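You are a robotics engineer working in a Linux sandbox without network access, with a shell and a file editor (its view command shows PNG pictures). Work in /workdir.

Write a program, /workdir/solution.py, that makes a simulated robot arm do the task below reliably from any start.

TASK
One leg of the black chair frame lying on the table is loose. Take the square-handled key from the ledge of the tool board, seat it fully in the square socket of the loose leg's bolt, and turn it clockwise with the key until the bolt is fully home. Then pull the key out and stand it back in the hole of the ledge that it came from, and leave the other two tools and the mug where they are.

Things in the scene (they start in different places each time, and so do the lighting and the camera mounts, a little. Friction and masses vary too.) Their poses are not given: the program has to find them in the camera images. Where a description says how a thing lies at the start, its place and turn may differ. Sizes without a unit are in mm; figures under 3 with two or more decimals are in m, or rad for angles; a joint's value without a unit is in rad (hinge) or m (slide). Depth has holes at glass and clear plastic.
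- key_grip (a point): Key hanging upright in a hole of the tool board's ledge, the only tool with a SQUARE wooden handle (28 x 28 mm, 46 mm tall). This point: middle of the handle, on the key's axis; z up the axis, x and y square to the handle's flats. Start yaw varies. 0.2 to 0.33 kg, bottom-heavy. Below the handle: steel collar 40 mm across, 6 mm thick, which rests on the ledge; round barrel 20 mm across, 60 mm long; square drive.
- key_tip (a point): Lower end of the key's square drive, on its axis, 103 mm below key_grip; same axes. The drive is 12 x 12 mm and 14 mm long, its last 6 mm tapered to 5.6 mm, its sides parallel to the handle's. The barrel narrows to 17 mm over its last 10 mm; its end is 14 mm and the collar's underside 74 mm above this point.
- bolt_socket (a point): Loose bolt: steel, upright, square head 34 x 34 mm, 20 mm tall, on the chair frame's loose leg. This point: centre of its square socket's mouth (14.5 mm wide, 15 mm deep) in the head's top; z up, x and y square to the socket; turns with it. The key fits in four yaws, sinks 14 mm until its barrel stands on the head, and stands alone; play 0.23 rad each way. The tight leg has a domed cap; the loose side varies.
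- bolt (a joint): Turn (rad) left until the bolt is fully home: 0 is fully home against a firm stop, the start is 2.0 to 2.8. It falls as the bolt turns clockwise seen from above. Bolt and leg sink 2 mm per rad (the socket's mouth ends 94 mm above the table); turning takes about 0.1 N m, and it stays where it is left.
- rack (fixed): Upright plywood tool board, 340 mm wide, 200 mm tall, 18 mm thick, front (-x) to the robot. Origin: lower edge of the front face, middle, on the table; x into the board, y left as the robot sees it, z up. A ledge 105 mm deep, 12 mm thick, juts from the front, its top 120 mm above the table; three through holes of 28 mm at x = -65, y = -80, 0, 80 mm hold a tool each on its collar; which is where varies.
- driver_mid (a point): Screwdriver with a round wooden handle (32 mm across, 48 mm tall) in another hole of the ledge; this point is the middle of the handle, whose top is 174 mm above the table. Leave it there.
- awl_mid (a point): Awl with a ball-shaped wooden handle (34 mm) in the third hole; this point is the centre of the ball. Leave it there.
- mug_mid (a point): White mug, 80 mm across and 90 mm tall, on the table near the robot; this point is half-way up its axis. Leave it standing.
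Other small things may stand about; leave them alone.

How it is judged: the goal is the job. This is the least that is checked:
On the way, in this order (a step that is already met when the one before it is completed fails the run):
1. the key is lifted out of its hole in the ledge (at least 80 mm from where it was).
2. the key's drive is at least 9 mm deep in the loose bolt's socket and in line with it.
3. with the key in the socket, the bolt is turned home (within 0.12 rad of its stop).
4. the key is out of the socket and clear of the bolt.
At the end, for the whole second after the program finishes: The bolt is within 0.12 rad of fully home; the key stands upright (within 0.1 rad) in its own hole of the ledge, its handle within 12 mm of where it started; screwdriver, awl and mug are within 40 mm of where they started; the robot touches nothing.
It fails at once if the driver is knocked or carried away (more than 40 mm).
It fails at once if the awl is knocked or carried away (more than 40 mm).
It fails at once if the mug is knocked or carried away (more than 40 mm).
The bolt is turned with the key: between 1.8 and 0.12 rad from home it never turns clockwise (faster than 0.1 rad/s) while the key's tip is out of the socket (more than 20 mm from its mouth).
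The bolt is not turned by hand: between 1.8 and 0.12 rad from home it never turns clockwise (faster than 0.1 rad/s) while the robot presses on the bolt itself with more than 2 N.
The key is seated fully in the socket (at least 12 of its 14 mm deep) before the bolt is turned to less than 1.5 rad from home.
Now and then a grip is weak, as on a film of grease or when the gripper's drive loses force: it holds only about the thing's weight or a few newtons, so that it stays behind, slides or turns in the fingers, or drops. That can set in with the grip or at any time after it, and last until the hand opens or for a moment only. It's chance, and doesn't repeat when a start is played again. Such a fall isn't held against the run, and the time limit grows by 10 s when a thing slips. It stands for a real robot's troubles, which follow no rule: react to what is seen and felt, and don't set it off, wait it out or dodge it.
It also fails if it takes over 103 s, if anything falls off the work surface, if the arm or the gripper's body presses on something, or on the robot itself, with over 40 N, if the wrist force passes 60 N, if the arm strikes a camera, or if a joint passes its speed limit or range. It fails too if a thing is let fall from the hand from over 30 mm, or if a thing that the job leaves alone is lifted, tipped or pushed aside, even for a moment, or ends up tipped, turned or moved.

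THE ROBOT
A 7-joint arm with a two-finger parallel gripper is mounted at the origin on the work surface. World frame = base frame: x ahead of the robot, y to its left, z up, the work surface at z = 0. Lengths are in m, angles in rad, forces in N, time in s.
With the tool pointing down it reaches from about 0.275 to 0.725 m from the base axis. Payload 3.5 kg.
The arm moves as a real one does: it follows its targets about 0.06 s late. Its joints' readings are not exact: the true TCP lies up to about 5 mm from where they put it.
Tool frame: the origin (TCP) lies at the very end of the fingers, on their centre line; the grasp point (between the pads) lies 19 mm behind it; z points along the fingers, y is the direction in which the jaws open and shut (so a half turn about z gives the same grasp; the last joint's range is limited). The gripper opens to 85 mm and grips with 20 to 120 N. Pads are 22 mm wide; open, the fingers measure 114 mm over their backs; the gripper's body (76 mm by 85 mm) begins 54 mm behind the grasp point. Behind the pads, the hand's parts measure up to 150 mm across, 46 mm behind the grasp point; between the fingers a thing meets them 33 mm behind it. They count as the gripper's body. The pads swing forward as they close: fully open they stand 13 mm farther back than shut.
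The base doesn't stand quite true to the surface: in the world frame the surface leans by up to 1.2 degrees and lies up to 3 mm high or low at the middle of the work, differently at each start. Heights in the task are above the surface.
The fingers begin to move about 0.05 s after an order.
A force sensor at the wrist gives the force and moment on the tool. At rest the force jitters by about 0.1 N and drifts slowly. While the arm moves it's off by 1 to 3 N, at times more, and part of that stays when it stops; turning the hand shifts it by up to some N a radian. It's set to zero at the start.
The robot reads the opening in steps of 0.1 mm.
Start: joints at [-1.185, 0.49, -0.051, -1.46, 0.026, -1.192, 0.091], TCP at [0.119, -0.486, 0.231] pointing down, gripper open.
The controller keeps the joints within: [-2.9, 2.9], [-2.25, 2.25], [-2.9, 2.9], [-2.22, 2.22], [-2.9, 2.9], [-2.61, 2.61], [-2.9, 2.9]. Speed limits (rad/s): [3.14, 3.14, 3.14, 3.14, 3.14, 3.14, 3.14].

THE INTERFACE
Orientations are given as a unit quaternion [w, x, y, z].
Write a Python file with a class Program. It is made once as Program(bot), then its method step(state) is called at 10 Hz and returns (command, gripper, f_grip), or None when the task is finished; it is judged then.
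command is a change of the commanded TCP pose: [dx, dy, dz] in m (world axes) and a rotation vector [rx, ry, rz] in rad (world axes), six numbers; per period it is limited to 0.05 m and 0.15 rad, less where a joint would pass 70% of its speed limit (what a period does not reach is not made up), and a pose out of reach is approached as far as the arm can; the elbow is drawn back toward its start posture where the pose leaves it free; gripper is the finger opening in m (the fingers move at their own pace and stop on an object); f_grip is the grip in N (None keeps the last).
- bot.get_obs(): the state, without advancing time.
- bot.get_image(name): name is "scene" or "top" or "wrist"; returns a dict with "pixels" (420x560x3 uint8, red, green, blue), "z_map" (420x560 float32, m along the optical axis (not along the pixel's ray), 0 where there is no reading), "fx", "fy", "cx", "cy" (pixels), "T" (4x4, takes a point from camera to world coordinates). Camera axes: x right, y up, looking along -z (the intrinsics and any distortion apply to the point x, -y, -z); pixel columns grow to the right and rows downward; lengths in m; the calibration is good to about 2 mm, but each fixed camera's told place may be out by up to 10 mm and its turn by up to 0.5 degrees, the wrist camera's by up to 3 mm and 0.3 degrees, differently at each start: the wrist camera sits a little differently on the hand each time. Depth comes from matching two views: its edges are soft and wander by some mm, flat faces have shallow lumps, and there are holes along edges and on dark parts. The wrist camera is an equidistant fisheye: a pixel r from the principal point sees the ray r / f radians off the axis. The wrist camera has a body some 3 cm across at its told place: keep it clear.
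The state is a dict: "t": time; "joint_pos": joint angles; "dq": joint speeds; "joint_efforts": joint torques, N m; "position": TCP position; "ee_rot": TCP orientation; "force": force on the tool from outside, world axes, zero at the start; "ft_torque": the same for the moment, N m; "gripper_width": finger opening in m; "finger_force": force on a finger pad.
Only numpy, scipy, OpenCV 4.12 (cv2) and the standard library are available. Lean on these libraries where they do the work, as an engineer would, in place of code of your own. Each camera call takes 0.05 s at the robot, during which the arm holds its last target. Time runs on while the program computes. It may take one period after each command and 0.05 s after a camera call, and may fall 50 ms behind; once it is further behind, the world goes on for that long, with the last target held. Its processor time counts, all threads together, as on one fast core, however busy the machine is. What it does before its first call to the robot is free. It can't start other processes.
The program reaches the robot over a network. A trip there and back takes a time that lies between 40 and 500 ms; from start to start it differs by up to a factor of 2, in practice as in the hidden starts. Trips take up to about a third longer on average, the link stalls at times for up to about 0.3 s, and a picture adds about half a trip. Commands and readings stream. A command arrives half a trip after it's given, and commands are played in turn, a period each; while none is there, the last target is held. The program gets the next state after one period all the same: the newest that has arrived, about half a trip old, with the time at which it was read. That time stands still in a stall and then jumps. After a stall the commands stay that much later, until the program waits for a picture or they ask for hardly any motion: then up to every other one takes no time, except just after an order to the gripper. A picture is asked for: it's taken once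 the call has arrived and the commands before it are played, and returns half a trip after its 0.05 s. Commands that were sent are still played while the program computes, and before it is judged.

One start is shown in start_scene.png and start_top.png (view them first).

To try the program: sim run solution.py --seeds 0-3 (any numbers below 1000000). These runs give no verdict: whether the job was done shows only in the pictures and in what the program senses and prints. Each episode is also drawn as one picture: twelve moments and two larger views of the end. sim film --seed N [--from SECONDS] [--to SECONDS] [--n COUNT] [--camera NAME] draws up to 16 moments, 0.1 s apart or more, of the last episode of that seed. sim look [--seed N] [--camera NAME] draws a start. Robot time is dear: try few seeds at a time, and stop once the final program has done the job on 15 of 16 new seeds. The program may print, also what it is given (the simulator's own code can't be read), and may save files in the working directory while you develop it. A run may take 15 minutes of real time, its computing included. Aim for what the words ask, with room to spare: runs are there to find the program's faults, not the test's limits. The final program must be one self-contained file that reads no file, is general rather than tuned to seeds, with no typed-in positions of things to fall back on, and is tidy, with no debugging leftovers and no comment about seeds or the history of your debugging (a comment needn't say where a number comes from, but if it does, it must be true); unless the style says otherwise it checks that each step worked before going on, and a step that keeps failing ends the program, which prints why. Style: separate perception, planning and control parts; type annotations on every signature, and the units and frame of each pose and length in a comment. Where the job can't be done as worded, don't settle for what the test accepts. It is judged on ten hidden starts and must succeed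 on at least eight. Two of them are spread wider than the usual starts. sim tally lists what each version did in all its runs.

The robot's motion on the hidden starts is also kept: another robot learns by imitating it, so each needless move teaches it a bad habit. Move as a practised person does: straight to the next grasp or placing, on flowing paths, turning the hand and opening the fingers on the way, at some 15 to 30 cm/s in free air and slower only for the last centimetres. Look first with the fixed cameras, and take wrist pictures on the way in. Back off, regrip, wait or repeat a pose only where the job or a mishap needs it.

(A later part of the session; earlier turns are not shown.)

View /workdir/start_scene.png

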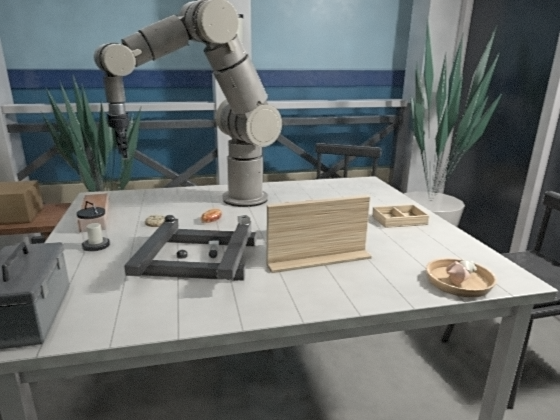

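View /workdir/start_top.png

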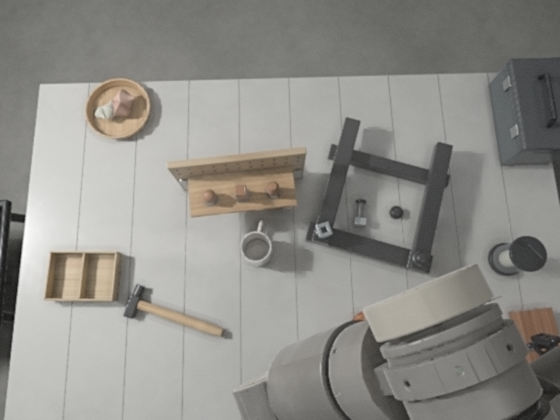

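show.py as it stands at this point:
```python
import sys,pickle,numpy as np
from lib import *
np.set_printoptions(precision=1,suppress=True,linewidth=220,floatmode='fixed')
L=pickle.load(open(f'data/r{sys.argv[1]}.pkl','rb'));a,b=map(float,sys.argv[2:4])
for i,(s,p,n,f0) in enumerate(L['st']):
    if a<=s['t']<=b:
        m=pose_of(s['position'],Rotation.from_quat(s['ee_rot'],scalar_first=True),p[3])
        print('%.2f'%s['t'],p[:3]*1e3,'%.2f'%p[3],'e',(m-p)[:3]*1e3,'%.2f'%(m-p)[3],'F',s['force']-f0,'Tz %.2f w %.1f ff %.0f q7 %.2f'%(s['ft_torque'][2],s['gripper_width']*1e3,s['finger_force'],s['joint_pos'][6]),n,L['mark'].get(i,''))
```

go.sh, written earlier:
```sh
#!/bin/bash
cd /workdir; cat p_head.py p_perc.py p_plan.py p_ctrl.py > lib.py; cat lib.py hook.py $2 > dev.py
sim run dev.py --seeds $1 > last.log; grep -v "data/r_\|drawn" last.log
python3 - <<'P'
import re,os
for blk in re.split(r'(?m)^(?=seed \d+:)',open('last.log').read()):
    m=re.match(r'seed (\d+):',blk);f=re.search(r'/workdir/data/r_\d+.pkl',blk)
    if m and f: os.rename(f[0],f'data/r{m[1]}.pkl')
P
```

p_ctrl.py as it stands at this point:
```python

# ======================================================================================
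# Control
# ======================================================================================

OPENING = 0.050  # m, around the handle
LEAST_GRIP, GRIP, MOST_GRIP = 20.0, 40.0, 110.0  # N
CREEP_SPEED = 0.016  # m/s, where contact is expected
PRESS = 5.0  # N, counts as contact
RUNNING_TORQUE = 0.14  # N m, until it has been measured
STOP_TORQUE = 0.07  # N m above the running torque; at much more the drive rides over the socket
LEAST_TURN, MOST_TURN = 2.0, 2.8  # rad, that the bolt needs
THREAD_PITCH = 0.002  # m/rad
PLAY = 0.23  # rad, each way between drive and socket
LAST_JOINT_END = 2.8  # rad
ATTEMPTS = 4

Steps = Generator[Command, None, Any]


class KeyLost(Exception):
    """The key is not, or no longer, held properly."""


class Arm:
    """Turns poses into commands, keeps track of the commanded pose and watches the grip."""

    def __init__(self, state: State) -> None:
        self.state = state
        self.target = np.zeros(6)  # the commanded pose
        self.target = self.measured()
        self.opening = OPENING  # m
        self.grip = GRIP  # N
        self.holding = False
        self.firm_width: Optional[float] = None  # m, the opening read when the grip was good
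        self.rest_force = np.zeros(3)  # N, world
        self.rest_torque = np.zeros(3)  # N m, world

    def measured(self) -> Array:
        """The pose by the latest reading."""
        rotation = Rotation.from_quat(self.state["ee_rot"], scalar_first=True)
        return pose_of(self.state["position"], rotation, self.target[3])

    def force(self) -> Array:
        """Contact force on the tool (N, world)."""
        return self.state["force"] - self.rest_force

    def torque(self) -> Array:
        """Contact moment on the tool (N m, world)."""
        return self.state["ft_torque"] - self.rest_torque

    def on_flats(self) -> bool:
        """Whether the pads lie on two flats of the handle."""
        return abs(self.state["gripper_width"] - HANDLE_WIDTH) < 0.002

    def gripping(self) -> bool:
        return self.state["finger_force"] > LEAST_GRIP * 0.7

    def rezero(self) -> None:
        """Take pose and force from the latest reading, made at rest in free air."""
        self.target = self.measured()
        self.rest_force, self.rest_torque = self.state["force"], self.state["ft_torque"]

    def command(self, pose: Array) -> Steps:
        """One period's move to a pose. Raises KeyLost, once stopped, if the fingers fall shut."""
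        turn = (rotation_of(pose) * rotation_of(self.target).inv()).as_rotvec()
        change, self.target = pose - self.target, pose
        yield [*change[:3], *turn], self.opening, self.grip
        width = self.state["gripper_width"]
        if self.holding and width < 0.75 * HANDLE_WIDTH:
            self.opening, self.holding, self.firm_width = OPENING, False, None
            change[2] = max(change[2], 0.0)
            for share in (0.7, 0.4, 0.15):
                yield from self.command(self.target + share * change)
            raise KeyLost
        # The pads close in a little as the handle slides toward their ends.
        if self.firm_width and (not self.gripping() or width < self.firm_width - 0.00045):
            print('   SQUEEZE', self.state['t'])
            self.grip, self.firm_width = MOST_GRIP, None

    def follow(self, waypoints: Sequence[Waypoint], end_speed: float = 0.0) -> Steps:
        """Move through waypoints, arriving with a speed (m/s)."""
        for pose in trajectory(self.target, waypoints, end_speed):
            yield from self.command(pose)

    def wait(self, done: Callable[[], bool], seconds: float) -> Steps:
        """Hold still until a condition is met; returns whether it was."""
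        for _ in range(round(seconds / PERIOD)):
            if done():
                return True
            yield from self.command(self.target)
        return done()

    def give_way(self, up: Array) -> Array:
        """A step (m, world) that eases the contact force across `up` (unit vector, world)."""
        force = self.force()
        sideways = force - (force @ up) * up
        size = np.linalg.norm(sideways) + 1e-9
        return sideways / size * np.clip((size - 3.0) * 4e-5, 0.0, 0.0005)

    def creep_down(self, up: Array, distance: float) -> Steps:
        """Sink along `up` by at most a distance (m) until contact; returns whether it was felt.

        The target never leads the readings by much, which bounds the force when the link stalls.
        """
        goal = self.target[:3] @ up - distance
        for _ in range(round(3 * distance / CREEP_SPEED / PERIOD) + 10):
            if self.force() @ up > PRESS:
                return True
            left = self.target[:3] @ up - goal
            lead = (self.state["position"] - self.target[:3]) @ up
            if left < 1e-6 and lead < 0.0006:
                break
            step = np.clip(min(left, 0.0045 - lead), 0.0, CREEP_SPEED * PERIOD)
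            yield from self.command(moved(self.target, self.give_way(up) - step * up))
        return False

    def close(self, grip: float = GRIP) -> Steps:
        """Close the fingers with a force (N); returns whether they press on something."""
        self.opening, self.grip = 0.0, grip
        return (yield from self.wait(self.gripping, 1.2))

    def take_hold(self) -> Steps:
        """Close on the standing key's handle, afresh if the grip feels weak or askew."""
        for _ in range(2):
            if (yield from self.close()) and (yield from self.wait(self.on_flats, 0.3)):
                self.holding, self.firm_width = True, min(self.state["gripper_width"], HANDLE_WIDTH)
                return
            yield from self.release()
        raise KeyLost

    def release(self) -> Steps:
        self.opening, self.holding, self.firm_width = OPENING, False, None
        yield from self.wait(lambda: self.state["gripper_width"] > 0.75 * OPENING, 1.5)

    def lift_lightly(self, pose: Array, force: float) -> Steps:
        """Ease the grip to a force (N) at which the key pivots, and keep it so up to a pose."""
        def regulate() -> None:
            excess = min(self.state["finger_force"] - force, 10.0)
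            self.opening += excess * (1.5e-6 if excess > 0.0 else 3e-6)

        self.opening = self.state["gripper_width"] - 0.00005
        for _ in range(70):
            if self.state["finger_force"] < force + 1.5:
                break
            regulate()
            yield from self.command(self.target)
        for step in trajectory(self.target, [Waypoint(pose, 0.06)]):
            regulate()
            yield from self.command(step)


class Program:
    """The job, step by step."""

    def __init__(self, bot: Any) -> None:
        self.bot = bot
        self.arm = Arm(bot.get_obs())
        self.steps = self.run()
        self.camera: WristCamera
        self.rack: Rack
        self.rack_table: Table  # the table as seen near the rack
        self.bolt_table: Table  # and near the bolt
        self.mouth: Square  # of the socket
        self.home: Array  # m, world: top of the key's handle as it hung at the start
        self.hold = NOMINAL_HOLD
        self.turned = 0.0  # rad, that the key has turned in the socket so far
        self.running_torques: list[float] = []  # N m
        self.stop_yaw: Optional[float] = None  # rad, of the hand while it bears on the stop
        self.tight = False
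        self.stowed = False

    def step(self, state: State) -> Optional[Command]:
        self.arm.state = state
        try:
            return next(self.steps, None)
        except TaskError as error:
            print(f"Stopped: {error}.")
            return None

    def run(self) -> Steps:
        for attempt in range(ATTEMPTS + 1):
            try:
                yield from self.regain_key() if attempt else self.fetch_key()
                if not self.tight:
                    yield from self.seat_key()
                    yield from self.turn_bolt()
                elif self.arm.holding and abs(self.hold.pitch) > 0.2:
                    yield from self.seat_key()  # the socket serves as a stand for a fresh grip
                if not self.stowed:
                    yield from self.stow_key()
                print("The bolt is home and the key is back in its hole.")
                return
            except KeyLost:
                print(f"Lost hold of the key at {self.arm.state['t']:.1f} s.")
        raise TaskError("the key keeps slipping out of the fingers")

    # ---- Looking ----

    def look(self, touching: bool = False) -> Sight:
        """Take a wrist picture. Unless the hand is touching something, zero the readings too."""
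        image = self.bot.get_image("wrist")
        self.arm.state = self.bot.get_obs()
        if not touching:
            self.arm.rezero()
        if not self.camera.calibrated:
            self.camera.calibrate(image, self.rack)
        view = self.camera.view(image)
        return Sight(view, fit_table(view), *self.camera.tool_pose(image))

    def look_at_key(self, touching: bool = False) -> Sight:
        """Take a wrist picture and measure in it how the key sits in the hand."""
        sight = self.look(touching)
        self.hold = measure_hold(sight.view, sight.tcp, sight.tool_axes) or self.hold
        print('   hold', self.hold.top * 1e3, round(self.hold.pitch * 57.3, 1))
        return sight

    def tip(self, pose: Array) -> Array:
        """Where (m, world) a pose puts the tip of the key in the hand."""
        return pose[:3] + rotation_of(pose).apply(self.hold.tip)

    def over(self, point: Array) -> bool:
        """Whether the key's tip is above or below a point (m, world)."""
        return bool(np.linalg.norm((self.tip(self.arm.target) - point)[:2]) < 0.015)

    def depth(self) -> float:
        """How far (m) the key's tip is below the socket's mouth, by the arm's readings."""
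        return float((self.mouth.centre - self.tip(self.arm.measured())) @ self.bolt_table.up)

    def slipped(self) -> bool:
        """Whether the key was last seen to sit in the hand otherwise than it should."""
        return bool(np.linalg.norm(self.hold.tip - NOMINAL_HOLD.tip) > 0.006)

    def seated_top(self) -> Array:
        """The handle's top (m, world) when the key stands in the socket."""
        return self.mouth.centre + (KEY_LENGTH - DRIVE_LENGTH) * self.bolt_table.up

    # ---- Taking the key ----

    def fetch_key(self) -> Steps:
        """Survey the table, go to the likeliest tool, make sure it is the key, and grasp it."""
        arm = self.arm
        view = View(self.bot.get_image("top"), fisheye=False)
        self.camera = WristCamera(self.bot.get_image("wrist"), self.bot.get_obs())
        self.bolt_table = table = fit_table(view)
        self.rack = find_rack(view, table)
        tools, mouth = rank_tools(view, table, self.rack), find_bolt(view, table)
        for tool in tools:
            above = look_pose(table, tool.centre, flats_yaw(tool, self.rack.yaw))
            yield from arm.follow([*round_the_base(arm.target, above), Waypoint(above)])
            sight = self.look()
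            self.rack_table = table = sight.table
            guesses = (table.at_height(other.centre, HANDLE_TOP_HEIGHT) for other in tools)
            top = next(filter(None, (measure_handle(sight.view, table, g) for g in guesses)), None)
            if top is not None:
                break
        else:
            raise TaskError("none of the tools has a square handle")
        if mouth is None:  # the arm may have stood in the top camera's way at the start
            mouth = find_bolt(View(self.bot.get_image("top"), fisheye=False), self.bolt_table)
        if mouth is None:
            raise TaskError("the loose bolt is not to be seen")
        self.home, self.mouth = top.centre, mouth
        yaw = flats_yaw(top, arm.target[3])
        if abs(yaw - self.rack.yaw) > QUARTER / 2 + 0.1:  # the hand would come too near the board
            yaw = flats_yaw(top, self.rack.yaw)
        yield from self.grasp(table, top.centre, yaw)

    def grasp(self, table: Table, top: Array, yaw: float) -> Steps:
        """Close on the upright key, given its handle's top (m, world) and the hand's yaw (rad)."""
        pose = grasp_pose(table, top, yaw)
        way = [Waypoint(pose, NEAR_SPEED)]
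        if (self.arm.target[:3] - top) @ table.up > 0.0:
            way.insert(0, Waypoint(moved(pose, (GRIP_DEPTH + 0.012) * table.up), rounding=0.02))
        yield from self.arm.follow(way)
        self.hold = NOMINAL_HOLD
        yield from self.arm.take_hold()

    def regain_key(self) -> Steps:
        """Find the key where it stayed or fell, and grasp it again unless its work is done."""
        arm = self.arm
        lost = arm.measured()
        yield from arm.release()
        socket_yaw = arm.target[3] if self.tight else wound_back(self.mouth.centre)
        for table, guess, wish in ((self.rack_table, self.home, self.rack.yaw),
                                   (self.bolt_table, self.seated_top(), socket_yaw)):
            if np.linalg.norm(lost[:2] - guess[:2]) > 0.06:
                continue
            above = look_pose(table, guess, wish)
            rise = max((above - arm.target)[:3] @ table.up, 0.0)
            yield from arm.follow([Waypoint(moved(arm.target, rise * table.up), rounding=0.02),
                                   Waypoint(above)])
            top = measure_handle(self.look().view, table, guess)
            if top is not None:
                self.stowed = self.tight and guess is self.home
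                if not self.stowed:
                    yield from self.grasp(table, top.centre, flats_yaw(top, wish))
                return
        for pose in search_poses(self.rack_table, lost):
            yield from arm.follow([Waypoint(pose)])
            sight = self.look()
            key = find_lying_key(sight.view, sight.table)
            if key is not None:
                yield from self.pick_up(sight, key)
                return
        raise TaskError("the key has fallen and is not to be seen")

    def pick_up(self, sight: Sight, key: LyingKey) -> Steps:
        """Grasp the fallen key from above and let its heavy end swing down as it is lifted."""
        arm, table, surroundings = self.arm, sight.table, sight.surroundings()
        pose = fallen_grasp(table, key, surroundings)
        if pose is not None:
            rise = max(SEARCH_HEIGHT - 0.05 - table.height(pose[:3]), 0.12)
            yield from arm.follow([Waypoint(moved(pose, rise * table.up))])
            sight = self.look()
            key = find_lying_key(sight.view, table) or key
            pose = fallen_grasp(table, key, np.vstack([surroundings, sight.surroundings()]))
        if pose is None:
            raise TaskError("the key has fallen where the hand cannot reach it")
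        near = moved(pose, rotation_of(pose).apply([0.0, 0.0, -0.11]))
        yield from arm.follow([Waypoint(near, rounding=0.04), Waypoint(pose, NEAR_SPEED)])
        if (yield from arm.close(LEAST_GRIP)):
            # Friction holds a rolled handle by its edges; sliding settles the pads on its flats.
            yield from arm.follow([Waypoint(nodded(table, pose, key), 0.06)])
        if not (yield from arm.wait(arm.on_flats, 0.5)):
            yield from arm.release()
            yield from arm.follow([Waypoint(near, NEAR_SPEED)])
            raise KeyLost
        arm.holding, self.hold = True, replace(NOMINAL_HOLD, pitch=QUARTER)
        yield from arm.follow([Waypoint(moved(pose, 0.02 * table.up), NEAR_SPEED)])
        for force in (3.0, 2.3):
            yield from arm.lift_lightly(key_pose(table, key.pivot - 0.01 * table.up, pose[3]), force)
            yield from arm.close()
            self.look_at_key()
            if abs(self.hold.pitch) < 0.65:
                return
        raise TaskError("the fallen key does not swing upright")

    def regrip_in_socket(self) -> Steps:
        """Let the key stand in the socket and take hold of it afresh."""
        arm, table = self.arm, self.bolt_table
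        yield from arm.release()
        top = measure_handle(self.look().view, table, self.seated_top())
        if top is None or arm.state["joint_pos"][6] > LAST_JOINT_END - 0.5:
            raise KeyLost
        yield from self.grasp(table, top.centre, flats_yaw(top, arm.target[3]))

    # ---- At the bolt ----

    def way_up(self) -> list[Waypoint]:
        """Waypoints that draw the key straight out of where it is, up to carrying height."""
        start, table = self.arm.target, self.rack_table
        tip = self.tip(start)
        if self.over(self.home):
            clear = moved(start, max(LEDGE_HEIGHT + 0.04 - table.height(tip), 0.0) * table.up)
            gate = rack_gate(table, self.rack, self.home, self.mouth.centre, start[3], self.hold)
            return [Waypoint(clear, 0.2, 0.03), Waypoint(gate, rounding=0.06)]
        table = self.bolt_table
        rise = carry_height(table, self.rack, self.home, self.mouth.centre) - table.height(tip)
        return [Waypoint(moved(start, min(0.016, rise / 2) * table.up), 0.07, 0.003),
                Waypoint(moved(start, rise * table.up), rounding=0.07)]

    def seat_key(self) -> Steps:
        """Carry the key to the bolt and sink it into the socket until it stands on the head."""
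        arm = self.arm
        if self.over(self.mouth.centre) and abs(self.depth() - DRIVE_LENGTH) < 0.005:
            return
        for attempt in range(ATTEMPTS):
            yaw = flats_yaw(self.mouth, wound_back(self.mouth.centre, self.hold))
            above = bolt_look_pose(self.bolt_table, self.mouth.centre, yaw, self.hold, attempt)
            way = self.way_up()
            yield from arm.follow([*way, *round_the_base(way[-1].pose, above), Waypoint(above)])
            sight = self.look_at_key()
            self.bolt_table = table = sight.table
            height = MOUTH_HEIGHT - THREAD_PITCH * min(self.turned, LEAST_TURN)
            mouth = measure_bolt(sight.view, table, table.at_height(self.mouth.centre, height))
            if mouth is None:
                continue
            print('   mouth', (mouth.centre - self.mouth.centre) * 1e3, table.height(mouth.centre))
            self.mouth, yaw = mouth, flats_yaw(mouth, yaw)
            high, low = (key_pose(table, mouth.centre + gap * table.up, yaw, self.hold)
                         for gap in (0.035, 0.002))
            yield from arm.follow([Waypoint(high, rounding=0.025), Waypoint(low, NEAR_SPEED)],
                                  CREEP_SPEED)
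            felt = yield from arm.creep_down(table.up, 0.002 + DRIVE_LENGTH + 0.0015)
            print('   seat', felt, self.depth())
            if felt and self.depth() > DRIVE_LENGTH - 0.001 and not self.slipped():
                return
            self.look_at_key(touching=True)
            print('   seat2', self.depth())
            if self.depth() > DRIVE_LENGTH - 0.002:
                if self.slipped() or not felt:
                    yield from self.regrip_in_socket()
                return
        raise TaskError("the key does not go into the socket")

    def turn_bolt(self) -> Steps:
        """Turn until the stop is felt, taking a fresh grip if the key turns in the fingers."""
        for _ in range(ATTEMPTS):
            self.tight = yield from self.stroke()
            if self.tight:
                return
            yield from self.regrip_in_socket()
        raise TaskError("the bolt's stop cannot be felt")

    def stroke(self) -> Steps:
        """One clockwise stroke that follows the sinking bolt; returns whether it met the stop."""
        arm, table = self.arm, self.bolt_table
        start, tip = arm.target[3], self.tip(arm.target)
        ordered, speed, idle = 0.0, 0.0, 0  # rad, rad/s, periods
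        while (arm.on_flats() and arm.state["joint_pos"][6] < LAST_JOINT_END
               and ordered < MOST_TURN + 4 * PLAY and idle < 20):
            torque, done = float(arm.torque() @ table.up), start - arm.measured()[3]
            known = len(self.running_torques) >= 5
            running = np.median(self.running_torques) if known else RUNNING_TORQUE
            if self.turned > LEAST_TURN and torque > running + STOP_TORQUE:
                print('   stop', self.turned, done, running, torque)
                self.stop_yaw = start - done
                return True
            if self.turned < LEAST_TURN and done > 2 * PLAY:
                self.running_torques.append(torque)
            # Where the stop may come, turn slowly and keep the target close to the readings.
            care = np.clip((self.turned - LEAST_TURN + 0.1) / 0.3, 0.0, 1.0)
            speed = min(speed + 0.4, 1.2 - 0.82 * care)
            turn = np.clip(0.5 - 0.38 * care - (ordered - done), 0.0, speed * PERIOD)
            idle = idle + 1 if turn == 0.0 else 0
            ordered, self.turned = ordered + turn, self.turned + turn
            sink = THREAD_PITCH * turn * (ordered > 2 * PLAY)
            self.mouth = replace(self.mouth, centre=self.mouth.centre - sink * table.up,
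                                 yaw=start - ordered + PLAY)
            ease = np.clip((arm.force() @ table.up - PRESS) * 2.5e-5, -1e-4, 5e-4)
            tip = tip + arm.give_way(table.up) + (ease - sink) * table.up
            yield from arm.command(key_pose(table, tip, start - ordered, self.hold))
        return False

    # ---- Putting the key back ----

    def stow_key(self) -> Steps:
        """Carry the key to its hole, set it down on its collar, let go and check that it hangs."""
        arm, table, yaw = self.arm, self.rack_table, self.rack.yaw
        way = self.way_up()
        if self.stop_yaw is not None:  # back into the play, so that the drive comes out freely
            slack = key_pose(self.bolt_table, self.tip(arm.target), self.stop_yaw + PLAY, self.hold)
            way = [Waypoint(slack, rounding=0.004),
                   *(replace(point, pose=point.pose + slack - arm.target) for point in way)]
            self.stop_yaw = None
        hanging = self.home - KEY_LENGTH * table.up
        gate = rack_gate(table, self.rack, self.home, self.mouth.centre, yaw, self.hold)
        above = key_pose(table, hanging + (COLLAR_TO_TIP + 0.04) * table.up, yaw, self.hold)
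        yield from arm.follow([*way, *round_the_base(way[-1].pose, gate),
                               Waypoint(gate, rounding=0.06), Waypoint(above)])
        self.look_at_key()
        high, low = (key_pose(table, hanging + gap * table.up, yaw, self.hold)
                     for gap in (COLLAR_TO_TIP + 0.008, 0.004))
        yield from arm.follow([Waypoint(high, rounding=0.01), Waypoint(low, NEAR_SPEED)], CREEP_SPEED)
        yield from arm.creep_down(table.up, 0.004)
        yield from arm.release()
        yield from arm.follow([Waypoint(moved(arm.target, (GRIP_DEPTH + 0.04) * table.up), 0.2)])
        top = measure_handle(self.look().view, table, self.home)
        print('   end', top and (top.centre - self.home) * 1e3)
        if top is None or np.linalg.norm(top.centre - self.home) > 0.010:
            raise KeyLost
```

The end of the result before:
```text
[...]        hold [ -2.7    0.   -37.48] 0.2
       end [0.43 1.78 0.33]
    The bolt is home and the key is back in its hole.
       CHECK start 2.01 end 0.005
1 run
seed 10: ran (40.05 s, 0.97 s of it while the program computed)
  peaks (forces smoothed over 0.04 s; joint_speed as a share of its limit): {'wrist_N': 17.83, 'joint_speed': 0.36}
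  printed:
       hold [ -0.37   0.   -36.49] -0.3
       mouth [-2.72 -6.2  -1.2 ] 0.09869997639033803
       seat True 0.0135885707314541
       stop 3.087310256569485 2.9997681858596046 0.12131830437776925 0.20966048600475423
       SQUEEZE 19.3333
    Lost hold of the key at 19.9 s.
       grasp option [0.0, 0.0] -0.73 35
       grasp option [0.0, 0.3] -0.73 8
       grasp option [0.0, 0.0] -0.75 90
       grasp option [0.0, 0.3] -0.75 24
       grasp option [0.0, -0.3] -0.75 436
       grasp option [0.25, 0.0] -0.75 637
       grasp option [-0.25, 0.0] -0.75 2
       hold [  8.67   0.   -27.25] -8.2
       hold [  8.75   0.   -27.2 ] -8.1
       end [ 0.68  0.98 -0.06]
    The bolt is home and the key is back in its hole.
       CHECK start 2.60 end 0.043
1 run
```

```bash
cd /workdir; cat > inj4.py <<'E'
_Q=Program
class Program(_Q):
    a=b=c=0;LIFT=.050;OUT=.055;TURN=True
    def step(s,st):
        r=super().step(st);A=s.arm
        if not r or not A.holding: return r
        if s.a==0:
            if not hasattr(s,'z0'): s.z0=A.target[2]
            if A.target[2]-s.z0<s.LIFT: return r[0],.0283,r[2]
            s.a=1
        if s.TURN and 1.0<s.turned and s.b<5: s.b+=1;return r[0],.037,r[2]
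        if s.tight and s.c==0:
            if not hasattr(s,'z1'): s.z1=A.target[2]
            if A.target[2]-s.z1<s.OUT: return r[0],(.0285 if A.target[2]-s.z1>.0005 else 0),r[2]
            s.c=1
        return r
E
sed 's/LIFT=.050;OUT=.055;TURN=True/LIFT=.022;OUT=.020;TURN=False/' inj4.py > inj5.py; ./go.sh 11 inj4.py; ./go.sh 12 inj5.py
```

```text
seed 11: ran (32.99 s, 0.46 s of it while the program computed)
  peaks (forces smoothed over 0.04 s; joint_speed as a share of its limit): {'wrist_N': 36.37, 'joint_speed': 0.52}
  printed:
       hold [ -1.51   0.   -37.5 ] -0.0
       mouth [10.21 -5.66  2.38] 0.09824627055921775
       seat True 0.013930792300960022
       SQUEEZE 11.5583
       SQUEEZE 13.8417
       stop 3.3877314929262843 1.7349401580787478 0.12020361894150192 0.22457738099906155
       SQUEEZE 21.5833
    Lost hold of the key at 22.4 s.
       hold [ -0.86   0.   -39.09] -0.3
       end [0.35 2.94 0.2 ]
    The bolt is home and the key is back in its hole.
       CHECK start 2.20 end 0.007
1 run
seed 12: ran (24.53 s, 0.36 s of it while the program computed)
  peaks (forces smoothed over 0.04 s; joint_speed as a share of its limit): {'wrist_N': 24.62, 'joint_speed': 0.41}
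  printed:
       SQUEEZE 6.175
       hold [  0.06   0.   -27.54] 0.6
       mouth [-3.67 -9.24  7.19] 0.0983841587311712
       seat True 0.013879960096153839
       hold [  0.02   0.   -27.56] 0.4
       seat2 0.014172920204175168
       stop 2.7848412864764662 2.70685593836329 0.1189756658142028 0.24458482422724998
       SQUEEZE 17.0917
       hold [  0.04   0.   -33.03] -0.4
       end [0.55 3.34 0.19]
    The bolt is home and the key is back in its hole.
       CHECK start 2.30 end 0.026
1 run
```

```bash
cd /workdir; python3 show.py 11 5.2 6.6 | cut -c1-150; python3 show.py 11 11 14.6| cut -c1-150; python3 - <<'E'
import pickle,glob,numpy as np
np.set_printoptions(precision=1,suppress=True)
for s in (0,2,3,4,5,6,7,10,11,12):
    L=pickle.load(open(f'data/r{s}.pkl','rb'));S=L['st'];a=L['im'][-3][3] if L['im'][-1][0]=='top' else 0
    k=[i for i in range(a,len(S)) if 'stow' in S[i][2] and S[i][0]['finger_force']>10 and S[i][0]['force'][2]-S[i][3][2]<5]
    F=np.array([S[i][0]['force']-S[i][3] for i in k]);A=np.array([x[0]['force'] for x in S]);j=np.linalg.norm(A,axis=1).argmax()
    print(s,np.abs(F).max(0),(S[k[-1]][0]['position']-S[k[-1]][1][:3])*1e3,A[j],S[j][2],S[j][0]['t'])
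E
```

```text
5.24 [550.4 227.6 133.4] 0.99 e [ 0.3  1.2 15.4] -0.00 F [ 0.3 -0.1  0.2] Tz 0.00 w 50.0 ff 0 q7 -0.32 fetch_key/grasp/follow 
5.36 [550.5 227.5 130.3] 0.99 e [0.1 0.9 6.7] 0.00 F [-0.2  0.4 -0.8] Tz 0.00 w 50.0 ff 0 q7 -0.32 fetch_key/grasp/follow 
5.46 [550.5 227.5 129.9] 0.99 e [-0.3  0.8  1.3] 0.00 F [-0.1  0.2 -1.0] Tz -0.01 w 50.0 ff 0 q7 -0.33 fetch_key/grasp/follow 
5.56 [550.5 227.5 129.9] 0.99 e [-1.1  0.4 -0.5] 0.00 F [-0.1  0.3 -0.1] Tz 0.00 w 50.0 ff 0 q7 -0.33 fetch_key/grasp/take_hold/close/wait 
5.62 [550.5 227.5 129.9] 0.99 e [-1.2  0.5 -0.4] 0.00 F [-0.4  0.1 -0.4] Tz 0.01 w 49.5 ff 0 q7 -0.33 fetch_key/grasp/take_hold/close/wait 
5.76 [550.5 227.5 129.9] 0.99 e [-0.0  0.9  0.6] 0.00 F [ 0.1 -0.3 -0.2] Tz -0.00 w 30.5 ff 0 q7 -0.34 fetch_key/grasp/take_hold/close/wait 
5.85 [550.5 227.5 129.9] 0.99 e [0.2 1.0 0.8] 0.00 F [-1.1 -0.4  4.1] Tz -0.01 w 28.0 ff 39 q7 -0.34 fetch_key/grasp/take_hold/close/wait 
5.96 [550.4 227.6 133.9] 0.99 e [ 0.3  0.9 -3.2] 0.00 F [-2.0 -0.3  6.4] Tz -0.00 w 28.0 ff 39 q7 -0.35 seat_key/follow 
6.05 [550.3 227.7 142.7] 0.99 e [  0.2   0.9 -11.9] 0.00 F [ 0.5  0.2 -3.3] Tz -0.01 w 28.0 ff 39 q7 -0.35 seat_key/follow 
6.16 [550.2 227.9 157.2] 0.99 e [ -1.5   0.3 -22.8] 0.00 F [ 0.2 -0.2 -4.0] Tz 0.00 w 28.0 ff 39 q7 -0.36 seat_key/follow 
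6.22 [549.9 228.1 175.8] 0.99 e [ -0.9   0.1 -34.9] 0.00 F [ 0.4 -0.2 -4.1] Tz -0.01 w 28.3 ff 21 q7 -0.36 seat_key/follow 
6.35 [549.7 228.4 195.6] 0.99 e [ -0.3   0.2 -35.0] 0.00 F [ 0.1 -1.4 -4.5] Tz 0.00 w 28.4 ff 19 q7 -0.37 seat_key/follow 
6.45 [549.2 228.3 215.6] 0.99 e [  0.6   0.0 -35.0] -0.00 F [-1.0 -0.1 -3.7] Tz 0.00 w 27.9 ff 40 q7 -0.37 seat_key/follow 
6.56 [547.2 226.1 235.9] 0.99 e [  2.7   1.5 -33.2] -0.00 F [ 0.2 -0.2 -2.7] Tz 0.00 w 27.9 ff 40 q7 -0.38 seat_key/follow 
11.06 [442.8 -12.6 170.2] 1.28 e [ 0.1 -0.6 -1.3] 0.22 F [-5.3 -3.3 20.0] Tz 0.06 w 27.7 ff 38 q7 -1.47 turn_bolt/stroke 
11.14 [442.9 -12.7 170.3] 1.16 e [-0.3 -0.8 -1.4] 0.24 F [-6.0 -3.0 17.8] Tz 0.06 w 27.7 ff 38 q7 -1.39 turn_bolt/stroke 
11.26 [442.9 -12.9 170.4] 1.04 e [-0.6 -0.7 -1.6] 0.22 F [-5.1 -5.0 14.2] Tz 0.09 w 27.7 ff 38 q7 -1.26 turn_bolt/stroke 
11.36 [442.9 -13.1 170.4] 0.92 e [-0.7 -0.3 -1.7] 0.22 F [-5.1 -3.1 12.5] Tz 0.09 w 27.6 ff 39 q7 -1.16 turn_bolt/stroke 
11.46 [443.0 -13.3 170.4] 0.80 e [-0.8 -0.2 -1.9] 0.22 F [-4.9 -2.6  9.3] Tz 0.10 w 27.6 ff 39 q7 -1.05 turn_bolt/stroke 
11.56 [443.0 -13.5 170.2] 0.68 e [-0.5  0.3 -2.0] 0.22 F [-0.6  0.1  1.4] Tz -0.01 w 29.0 ff 0 q7 -0.94 turn_bolt/stroke 
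11.65 [443.1 -13.6 169.9] 0.56 e [ 0.8  1.7 -1.9] 0.23 F [ 0.4 -0.3  2.5] Tz -0.00 w 37.0 ff 0 q7 -0.85 turn_bolt/stroke 
11.76 [443.1 -13.6 169.9] 0.56 e [ 0.8  1.4 -2.0] 0.10 F [2.1 0.4 3.0] Tz 0.01 w 37.0 ff 0 q7 -0.73 turn_bolt/regrip_in_socket/release/wait 
11.86 [443.1 -13.6 169.9] 0.56 e [ 1.0  1.1 -2.5] 0.01 F [0.3 0.8 2.9] Tz -0.00 w 38.4 ff 0 q7 -0.65 turn_bolt/regrip_in_socket/release/wait 
12.24 [444.3 -11.9 167.8] 0.59 e [-0.2 -0.2  0.1] -0.02 F [ 0.4 -0.2 -0.4] Tz 0.01 w 50.0 ff 0 q7 -0.64 turn_bolt/regrip_in_socket/grasp/follow 
12.35 [444.0 -12.0 167.9] 0.63 e [-0.4 -1.1  0.3] -0.05 F [ 0.5 -0.7  0.0] Tz -0.01 w 50.0 ff 0 q7 -0.64 turn_bolt/regrip_in_socket/grasp/follow 
12.45 [443.7 -12.1 167.9] 0.69 e [-1.1 -1.0  0.2] -0.08 F [-0.2  0.1 -0.1] Tz 0.01 w 50.0 ff 0 q7 -0.66 turn_bolt/regrip_in_socket/grasp/follow 
12.54 [443.4 -12.3 168.0] 0.75 e [-0.7 -0.8  0.3] -0.10 F [ 0.0 -0.9  0.5] Tz -0.00 w 50.0 ff 0 q7 -0.70 turn_bolt/regrip_in_socket/grasp/follow 
12.64 [443.1 -12.4 168.0] 0.81 e [-0.7 -0.8  0.4] -0.11 F [-0.0 -0.6 -0.3] Tz -0.00 w 50.0 ff 0 q7 -0.75 turn_bolt/regrip_in_socket/grasp/follow 
12.75 [442.8 -12.6 168.1] 0.88 e [-0.8 -0.9  0.5] -0.10 F [ 0.4 -0.1 -0.7] Tz -0.01 w 50.0 ff 0 q7 -0.80 turn_bolt/regrip_in_socket/grasp/follow 
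12.83 [442.5 -12.7 168.1] 0.93 e [-0.7 -0.8  0.5] -0.12 F [ 0.3 -0.1 -0.2] Tz 0.00 w 50.0 ff 0 q7 -0.83 turn_bolt/regrip_in_socket/grasp/follow 
12.95 [442.2 -12.8 168.2] 0.98 e [-0.8 -1.2  0.6] -0.09 F [ 0.1 -0.7 -0.3] Tz 0.00 w 50.0 ff 0 q7 -0.89 turn_bolt/regrip_in_socket/grasp/follow 
13.05 [442.2 -12.9 168.2] 0.99 e [-1.1 -1.0  0.6] -0.05 F [ 0.8 -0.6 -0.2] Tz -0.00 w 50.0 ff 0 q7 -0.94 turn_bolt/regrip_in_socket/grasp/follow 
13.11 [442.1 -12.9 168.2] 0.99 e [-1.2 -1.1  0.7] -0.03 F [-0.3 -0.4  0.4] Tz 0.00 w 50.0 ff 0 q7 -0.96 turn_bolt/regrip_in_socket/grasp/follow 
13.25 [442.1 -12.9 168.2] 0.99 e [-1.1 -1.2  0.7] -0.01 F [-0.2  0.0 -0.1] Tz -0.01 w 50.0 ff 0 q7 -0.98 turn_bolt/regrip_in_socket/grasp/take_hold/cl
13.32 [442.1 -12.9 168.2] 0.99 e [-1.0 -1.2  0.6] -0.00 F [ 0.2 -0.1 -0.4] Tz 0.00 w 50.0 ff 0 q7 -0.98 turn_bolt/regrip_in_socket/grasp/take_hold/clo
13.44 [442.1 -12.9 168.2] 0.99 e [-0.9 -1.1  0.4] -0.00 F [ 0.2 -0.2 -0.7] Tz -0.01 w 35.5 ff 0 q7 -0.98 turn_bolt/regrip_in_socket/grasp/take_hold/cl
13.55 [442.1 -12.9 168.2] 0.99 e [-1.0 -1.1  0.5] -0.00 F [-0.6 -0.1  1.7] Tz 0.01 w 27.6 ff 43 q7 -0.98 turn_bolt/regrip_in_socket/grasp/take_hold/cl
13.64 [442.1 -12.9 168.1] 0.95 e [-1.0 -1.0  0.6] 0.04 F [-0.5  0.1  1.2] Tz 0.00 w 27.6 ff 43 q7 -0.98 turn_bolt/stroke 
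13.72 [442.1 -12.9 168.0] 0.87 e [-1.0 -1.0  0.7] 0.12 F [-1.0  0.3  2.3] Tz 0.02 w 27.6 ff 43 q7 -0.98 turn_bolt/stroke 
13.84 [442.1 -12.9 168.0] 0.75 e [-1.4 -1.2  0.8] 0.19 F [-0.0 -0.4 -0.2] Tz -0.01 w 37.0 ff 0 q7 -0.93 turn_bolt/stroke 
13.95 [442.1 -12.9 168.0] 0.75 e [-1.1 -1.5  0.8] 0.10 F [ 0.9 -0.2 -1.4] Tz -0.01 w 35.6 ff 0 q7 -0.85 turn_bolt/regrip_in_socket/release/wait 
14.04 [442.1 -12.9 168.0] 0.75 e [-1.0 -1.3  1.1] 0.01 F [-1.7  2.1  2.7] Tz 0.07 w 29.2 ff 70 q7 -0.78 turn_bolt/regrip_in_socket/release/wait 
14.14 [442.1 -12.9 168.0] 0.75 e [-1.0 -1.9  0.7] -0.00 F [-0.6 -0.6 -0.5] Tz -0.00 w 43.1 ff 0 q7 -0.77 turn_bolt/regrip_in_socket/release/wait 
14.47 [441.9 -13.4 168.1] 0.77 e [-0.2 -0.2 -0.0] -0.02 F [0.1 0.2 0.4] Tz 0.00 w 50.0 ff 0 q7 -0.76 turn_bolt/regrip_in_socket/grasp/follow 
14.59 [441.9 -13.2 168.1] 0.81 e [-0.4 -0.7  0.1] -0.05 F [0.3 0.2 0.5] Tz 0.00 w 50.0 ff 0 q7 -0.77 turn_bolt/regrip_in_socket/grasp/follow 
0 [1.3 0.9 0.9] [-1.1  0.7  1.2] [-5.2 -1.7 15.7] stow_key/release/wait 38.9583
2 [1.7 1.3 1.4] [-0.7  1.   0.8] [-1.   4.4 23.9] turn_bolt/stroke 12.3417
3 [1.4 1.2 1.9] [-0.7  0.8  1.1] [-2.   5.2 20.6] turn_bolt/stroke 14.4083
4 [2.5 1.  1.8] [-0.5  1.2  1.6] [-0.1  8.4 20.8] turn_bolt/stroke 12.825
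5 [1.7 1.5 1.9] [-0.5  1.3  0.6] [-4.9  1.  19. ] turn_bolt/stroke 11.625
6 [0.9 1.7 1.9] [-0.8  0.5  0.8] [-5.6  2.1 19.5] turn_bolt/stroke 11.6417
7 [1.  1.1 1.3] [-1.5  0.5  0.9] [-4.   8.3 19.2] turn_bolt/stroke 12.8417
10 [1.9 1.  2.2] [-0.8  1.   0.5] [ 0.5  0.  19.5] turn_bolt/stroke 12.425
11 [2.2 1.7 2.8] [-0.7  1.1  0.9] [-8.1  0.8 37.7] turn_bolt/stroke 10.65
12 [1.4 1.9 2.3] [-1.2  1.1  1.6] [-5.1  2.8 24.1] seat_key/regrip_in_socket/release/wait 11.3417
```

```bash
cd /workdir; python3 show.py 11 7.6 11 | cut -c1-120; python3 - <<'E'
c=open('p_ctrl.py').read()
a=c.index('    def creep_down');b=c.index('    def close(')
c=c[:a]+'''    def creep_down(self, up: Array, distance: float) -> Steps:
        """Sink along `up` to a contact expected after a distance (m); returns whether it was felt.

        The target never leads the readings by much, which bounds the force when the link stalls.
        """
        contact = self.target[:3] @ up - distance
        for _ in range(round(3 * distance / CREEP_SPEED / PERIOD) + 20):
            if self.force() @ up > PRESS:
                return True
            ordered, reached = self.target[:3] @ up - contact, self.state["position"] @ up - contact
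            if reached < -0.002:
                break
            speed = np.interp(min(ordered, reached - 0.003), [0.001, 0.003], [0.006, CREEP_SPEED])
            step = np.clip(0.0045 - (reached - ordered), 0.0, speed * PERIOD)
            yield from self.command(moved(self.target, self.give_way(up) - step * up))
        return False

'''+c[b:]
c=c.replace("0.002 + DRIVE_LENGTH + 0.0015)","0.002 + DRIVE_LENGTH)").replace("arm.creep_down(table.up, 0.004)","arm.creep_down(table.up, 0.004)")
open('p_ctrl.py','w').write(c)
E
sed -i 's/return r\[0\],.0283/return r[0],.030/;s/TURN=True/TURN=False/;s/OUT=.055/OUT=.0/' inj4.py; ./go.sh 11 inj4.py; ./go.sh 13-17
```

```text
7.65 [454.8  29.1 282.5] 1.73 e [19.9 47.2  4.1] -0.20 F [-0.1  1.2 -2.6] Tz -0.00 w 27.9 ff 40 q7 -1.20 seat_key/follow
7.76 [446.8  10.1 281.8] 1.81 e [16.3 38.8  3.9] -0.17 F [-1.2 -0.5 -0.9] Tz -0.01 w 27.9 ff 40 q7 -1.37 seat_key/follow
7.85 [441.1  -3.3 281.2] 1.87 e [12.9 30.8  3.8] -0.13 F [-0.8 -0.9 -1.3] Tz -0.01 w 27.9 ff 40 q7 -1.51 seat_key/follow
7.95 [437.7 -11.1 280.9] 1.90 e [ 8.3 20.0  3.4] -0.09 F [-2.5  1.1 -2.4] Tz 0.00 w 27.9 ff 40 q7 -1.63 seat_key/follow 
8.06 [436.2 -14.6 280.8] 1.92 e [4.0 9.6 3.1] -0.05 F [-0.8 -1.9 -2.7] Tz -0.01 w 27.9 ff 40 q7 -1.72 seat_key/follow 
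8.15 [436.0 -15.1 280.8] 1.92 e [1.5 3.6 2.8] -0.02 F [ 0.5  0.4 -3.5] Tz -0.00 w 27.9 ff 40 q7 -1.77 seat_key/follow 
8.55 [435.9 -15.0 279.8] 1.92 e [-0.2  0.1  1.7] 0.00 F [ 0.4  0.1 -0.2] Tz 0.00 w 27.9 ff 40 q7 -1.80 seat_key/follow 
8.65 [436.7 -14.6 271.3] 1.91 e [-0.3  0.1  9.6] 0.01 F [ 0.1 -0.4  0.8] Tz -0.00 w 27.9 ff 40 q7 -1.80 seat_key/follow 
8.75 [438.1 -13.9 257.1] 1.90 e [-0.4  0.3 20.9] 0.01 F [-0.3  0.3  0.7] Tz -0.00 w 27.9 ff 40 q7 -1.80 seat_key/follow 
8.86 [440.0 -13.0 237.3] 1.89 e [-1.3 -0.4 31.1] 0.02 F [ 1.4 -0.4  2.0] Tz -0.00 w 27.9 ff 40 q7 -1.80 seat_key/follow 
8.96 [441.5 -12.4 215.9] 1.89 e [-1.7 -0.3 36.8] 0.02 F [-1.2 -0.7  0.6] Tz -0.01 w 27.9 ff 40 q7 -1.79 seat_key/follow 
9.04 [442.1 -12.3 200.1] 1.89 e [-0.6  0.5 35.8] 0.01 F [-1.1 -0.8  0.7] Tz -0.00 w 27.9 ff 40 q7 -1.78 seat_key/follow 
9.15 [442.2 -12.4 190.0] 1.88 e [-0.1  1.3 22.3] 0.01 F [ 1.1 -1.2 -1.1] Tz -0.00 w 27.9 ff 40 q7 -1.77 seat_key/follow 
9.26 [442.3 -12.4 185.6] 1.88 e [-0.4  1.4  9.4] 0.00 F [-0.0 -0.0 -1.2] Tz -0.01 w 27.9 ff 40 q7 -1.77 seat_key/follow 
9.34 [442.3 -12.4 185.6] 1.88 e [-0.2  1.3  1.4] 0.00 F [ 0.8  1.3 -1.1] Tz -0.00 w 27.9 ff 40 q7 -1.78 seat_key/creep_d
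9.45 [442.3 -12.4 184.0] 1.88 e [ 0.1  1.1 -1.0] 0.00 F [ 0.6  0.5 -0.3] Tz -0.00 w 27.9 ff 40 q7 -1.78 seat_key/creep_d
9.56 [442.3 -12.4 182.4] 1.88 e [-0.4  0.8  0.9] 0.00 F [-0.0  0.2  0.2] Tz -0.00 w 27.9 ff 40 q7 -1.78 seat_key/creep_d
9.66 [442.3 -12.5 180.8] 1.88 e [-0.1  0.8  1.4] 0.00 F [ 0.9  0.1 -0.2] Tz -0.00 w 27.9 ff 40 q7 -1.78 seat_key/creep_d
9.75 [442.4 -12.5 179.2] 1.88 e [-0.1  0.9  1.3] 0.00 F [-0.1  0.9  0.1] Tz -0.01 w 27.9 ff 40 q7 -1.79 seat_key/creep_d
9.85 [442.4 -12.5 177.6] 1.88 e [0.1 0.9 1.2] 0.00 F [0.1 0.2 0.5] Tz 0.00 w 27.9 ff 40 q7 -1.79 seat_key/creep_down 
9.94 [442.4 -12.5 176.0] 1.88 e [0.3 0.9 1.4] 0.00 F [-0.0  0.3  0.6] Tz -0.00 w 27.9 ff 40 q7 -1.79 seat_key/creep_down
10.05 [442.4 -12.5 174.4] 1.88 e [0.4 0.9 1.4] 0.00 F [-0.2  0.1  0.2] Tz 0.01 w 27.9 ff 40 q7 -1.79 seat_key/creep_down
10.16 [442.4 -12.5 172.8] 1.88 e [0.5 0.8 1.3] 0.00 F [-0.6  0.2  0.6] Tz -0.00 w 27.9 ff 40 q7 -1.79 seat_key/creep_dow
10.23 [442.4 -12.5 171.2] 1.88 e [0.6 0.8 1.8] 0.00 F [-0.6 -0.5  0.3] Tz 0.01 w 27.9 ff 40 q7 -1.80 seat_key/creep_down
10.35 [442.5 -12.6 169.6] 1.88 e [0.8 0.7 1.7] 0.00 F [-2.0 -0.6  0.4] Tz -0.00 w 27.9 ff 40 q7 -1.80 seat_key/creep_dow
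10.45 [442.5 -12.6 168.1] 1.88 e [0.8 0.7 1.6] 0.00 F [-3.4  0.3 11.5] Tz 0.01 w 27.9 ff 41 q7 -1.80 seat_key/creep_down
10.55 [442.5 -12.6 168.2] 1.84 e [1.3 0.1 1.1] 0.04 F [-4.9 -0.1 25.8] Tz 0.05 w 27.8 ff 38 q7 -1.80 turn_bolt/stroke 
10.65 [442.6 -12.5 168.7] 1.76 e [ 1.5 -0.4  0.3] 0.12 F [-7.7  0.6 40.1] Tz 0.04 w 27.7 ff 38 q7 -1.80 turn_bolt/stroke
10.76 [442.6 -12.5 169.2] 1.64 e [ 1.3 -0.5 -0.3] 0.19 F [-6.5 -0.4 34.8] Tz 0.07 w 27.7 ff 37 q7 -1.76 turn_bolt/stroke
10.86 [442.6 -12.5 169.7] 1.52 e [ 1.0 -0.5 -0.8] 0.22 F [-6.4 -1.2 28.5] Tz 0.06 w 27.7 ff 37 q7 -1.68 turn_bolt/stroke
10.96 [442.7 -12.6 170.0] 1.40 e [ 0.6 -0.4 -1.1] 0.22 F [-4.5 -1.5 23.2] Tz 0.07 w 27.7 ff 38 q7 -1.58 turn_bolt/stroke
seed 11: ran (26.83 s, 0.26 s of it while the program computed)
  peaks (forces smoothed over 0.04 s; joint_speed as a share of its limit): {'wrist_N': 27.25, 'joint_speed': 0.52}
  printed:
       SQUEEZE 6.0417
    Lost hold of the key at 6.8 s.
       hold [ -1.39   0.   -38.11] -0.0
       mouth [10.69 -5.84  2.33] 0.09817721278629638
       seat True 0.013813227326402524
       stop 2.725874026505254 2.6265183554407243 0.128235860029686 0.20846042600389816
       hold [ -1.26   0.   -38.04] -0.4
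       end [0.48 2.62 0.27]
    The bolt is home and the key is back in its hole.
       CHECK start 2.20 end 0.007
1 run
seed 13: ran (27.01 s, 0.18 s of it while the program computed)
  peaks (forces smoothed over 0.04 s; joint_speed as a share of its limit): {'wrist_N': 20.16, 'joint_speed': 0.36}
  printed:
       hold [ -1.85   0.   -37.96] -0.5
       mouth [ -9.73 -12.94 -10.19] 0.09827189913355483
       seat True 0.013935905231063722
       stop 2.837943103233632 2.7458842776027974 0.10542240257286974 0.1988715115752349
       hold [ -1.97   0.   -37.97] -0.2
       end [2.08 2.72 0.29]
    The bolt is home and the key is back in its hole.
       CHECK start 2.34 end 0.021
seed 14: ran (24.92 s, 0.52 s of it while the program computed)
  peaks (forces smoothed over 0.04 s; joint_speed as a share of its limit): {'wrist_N': 19.54, 'joint_speed': 0.35}
  printed:
       hold [ -1.2   0.  -37.1] -0.4
       mouth [ -1.01 -14.54  -1.82] 0.09868717539103519
       seat True 0.013712141798635587
       stop 3.034841529705676 2.9680211311831397 0.12677297048458294 0.2120320611638263
       hold [ -1.15   0.   -36.96] -0.8
       end [2.82 1.04 0.23]
    The bolt is home and the key is back in its hole.
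       CHECK start 2.60 end 0.010
seed 15: ran (26.59 s, 0.13 s of it while the program computed)
  peaks (forces smoothed over 0.04 s; joint_speed as a share of its limit): {'wrist_N': 17.68, 'joint_speed': 0.37}
  printed:
       hold [ -1.33   0.   -38.03] -0.2
       mouth [ -4.35 -12.02  11.48] 0.0993197025835114
       seat True 0.013985308576580303
       stop 3.2130780010052087 3.135683141890035 0.10802025675071365 0.24801332035986037
       hold [ -1.4    0.   -37.98] -0.2
       end [1.61 0.64 0.32]
    The bolt is home and the key is back in its hole.
       CHECK start 2.73 end -0.033
seed 16: ran (28.18 s, 0.33 s of it while the program computed)
  peaks (forces smoothed over 0.04 s; joint_speed as a share of its limit): {'wrist_N': 23.61, 'joint_speed': 0.36}
  printed:
       hold [ -1.87   0.   -38.09] -0.1
       mouth [2.13 2.62 2.38] 0.0988163512704826
       seat True 0.013873146183623503
       stop 3.0323498428959605 2.9490782634094024 0.09976607705618185 0.20792191501311783
       hold [ -1.84   0.   -38.12] -0.2
       end [2.06 0.79 0.17]
    The bolt is home and the key is back in its hole.
       CHECK start 2.57 end 0.036
seed 17: ran (25.93 s, 0.33 s of it while the program computed)
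  peaks (forces smoothed over 0.04 s; joint_speed as a share of its limit): {'wrist_N': 18.46, 'joint_speed': 0.37}
  printed:
       hold [ -1.29   0.   -37.85] -0.1
       mouth [  9.33 -15.81   5.34] 0.09916070524832289
       seat True 0.013834382015696433
       stop 3.30400403241066 3.2143098288737093 0.13398150704236422 0.2234352939184966
       hold [ -1.47   0.   -37.92] -0.1
       end [1.85 1.29 0.15]
    The bolt is home and the key is back in its hole.
       CHECK start 2.83 end 0.007
5 run
```

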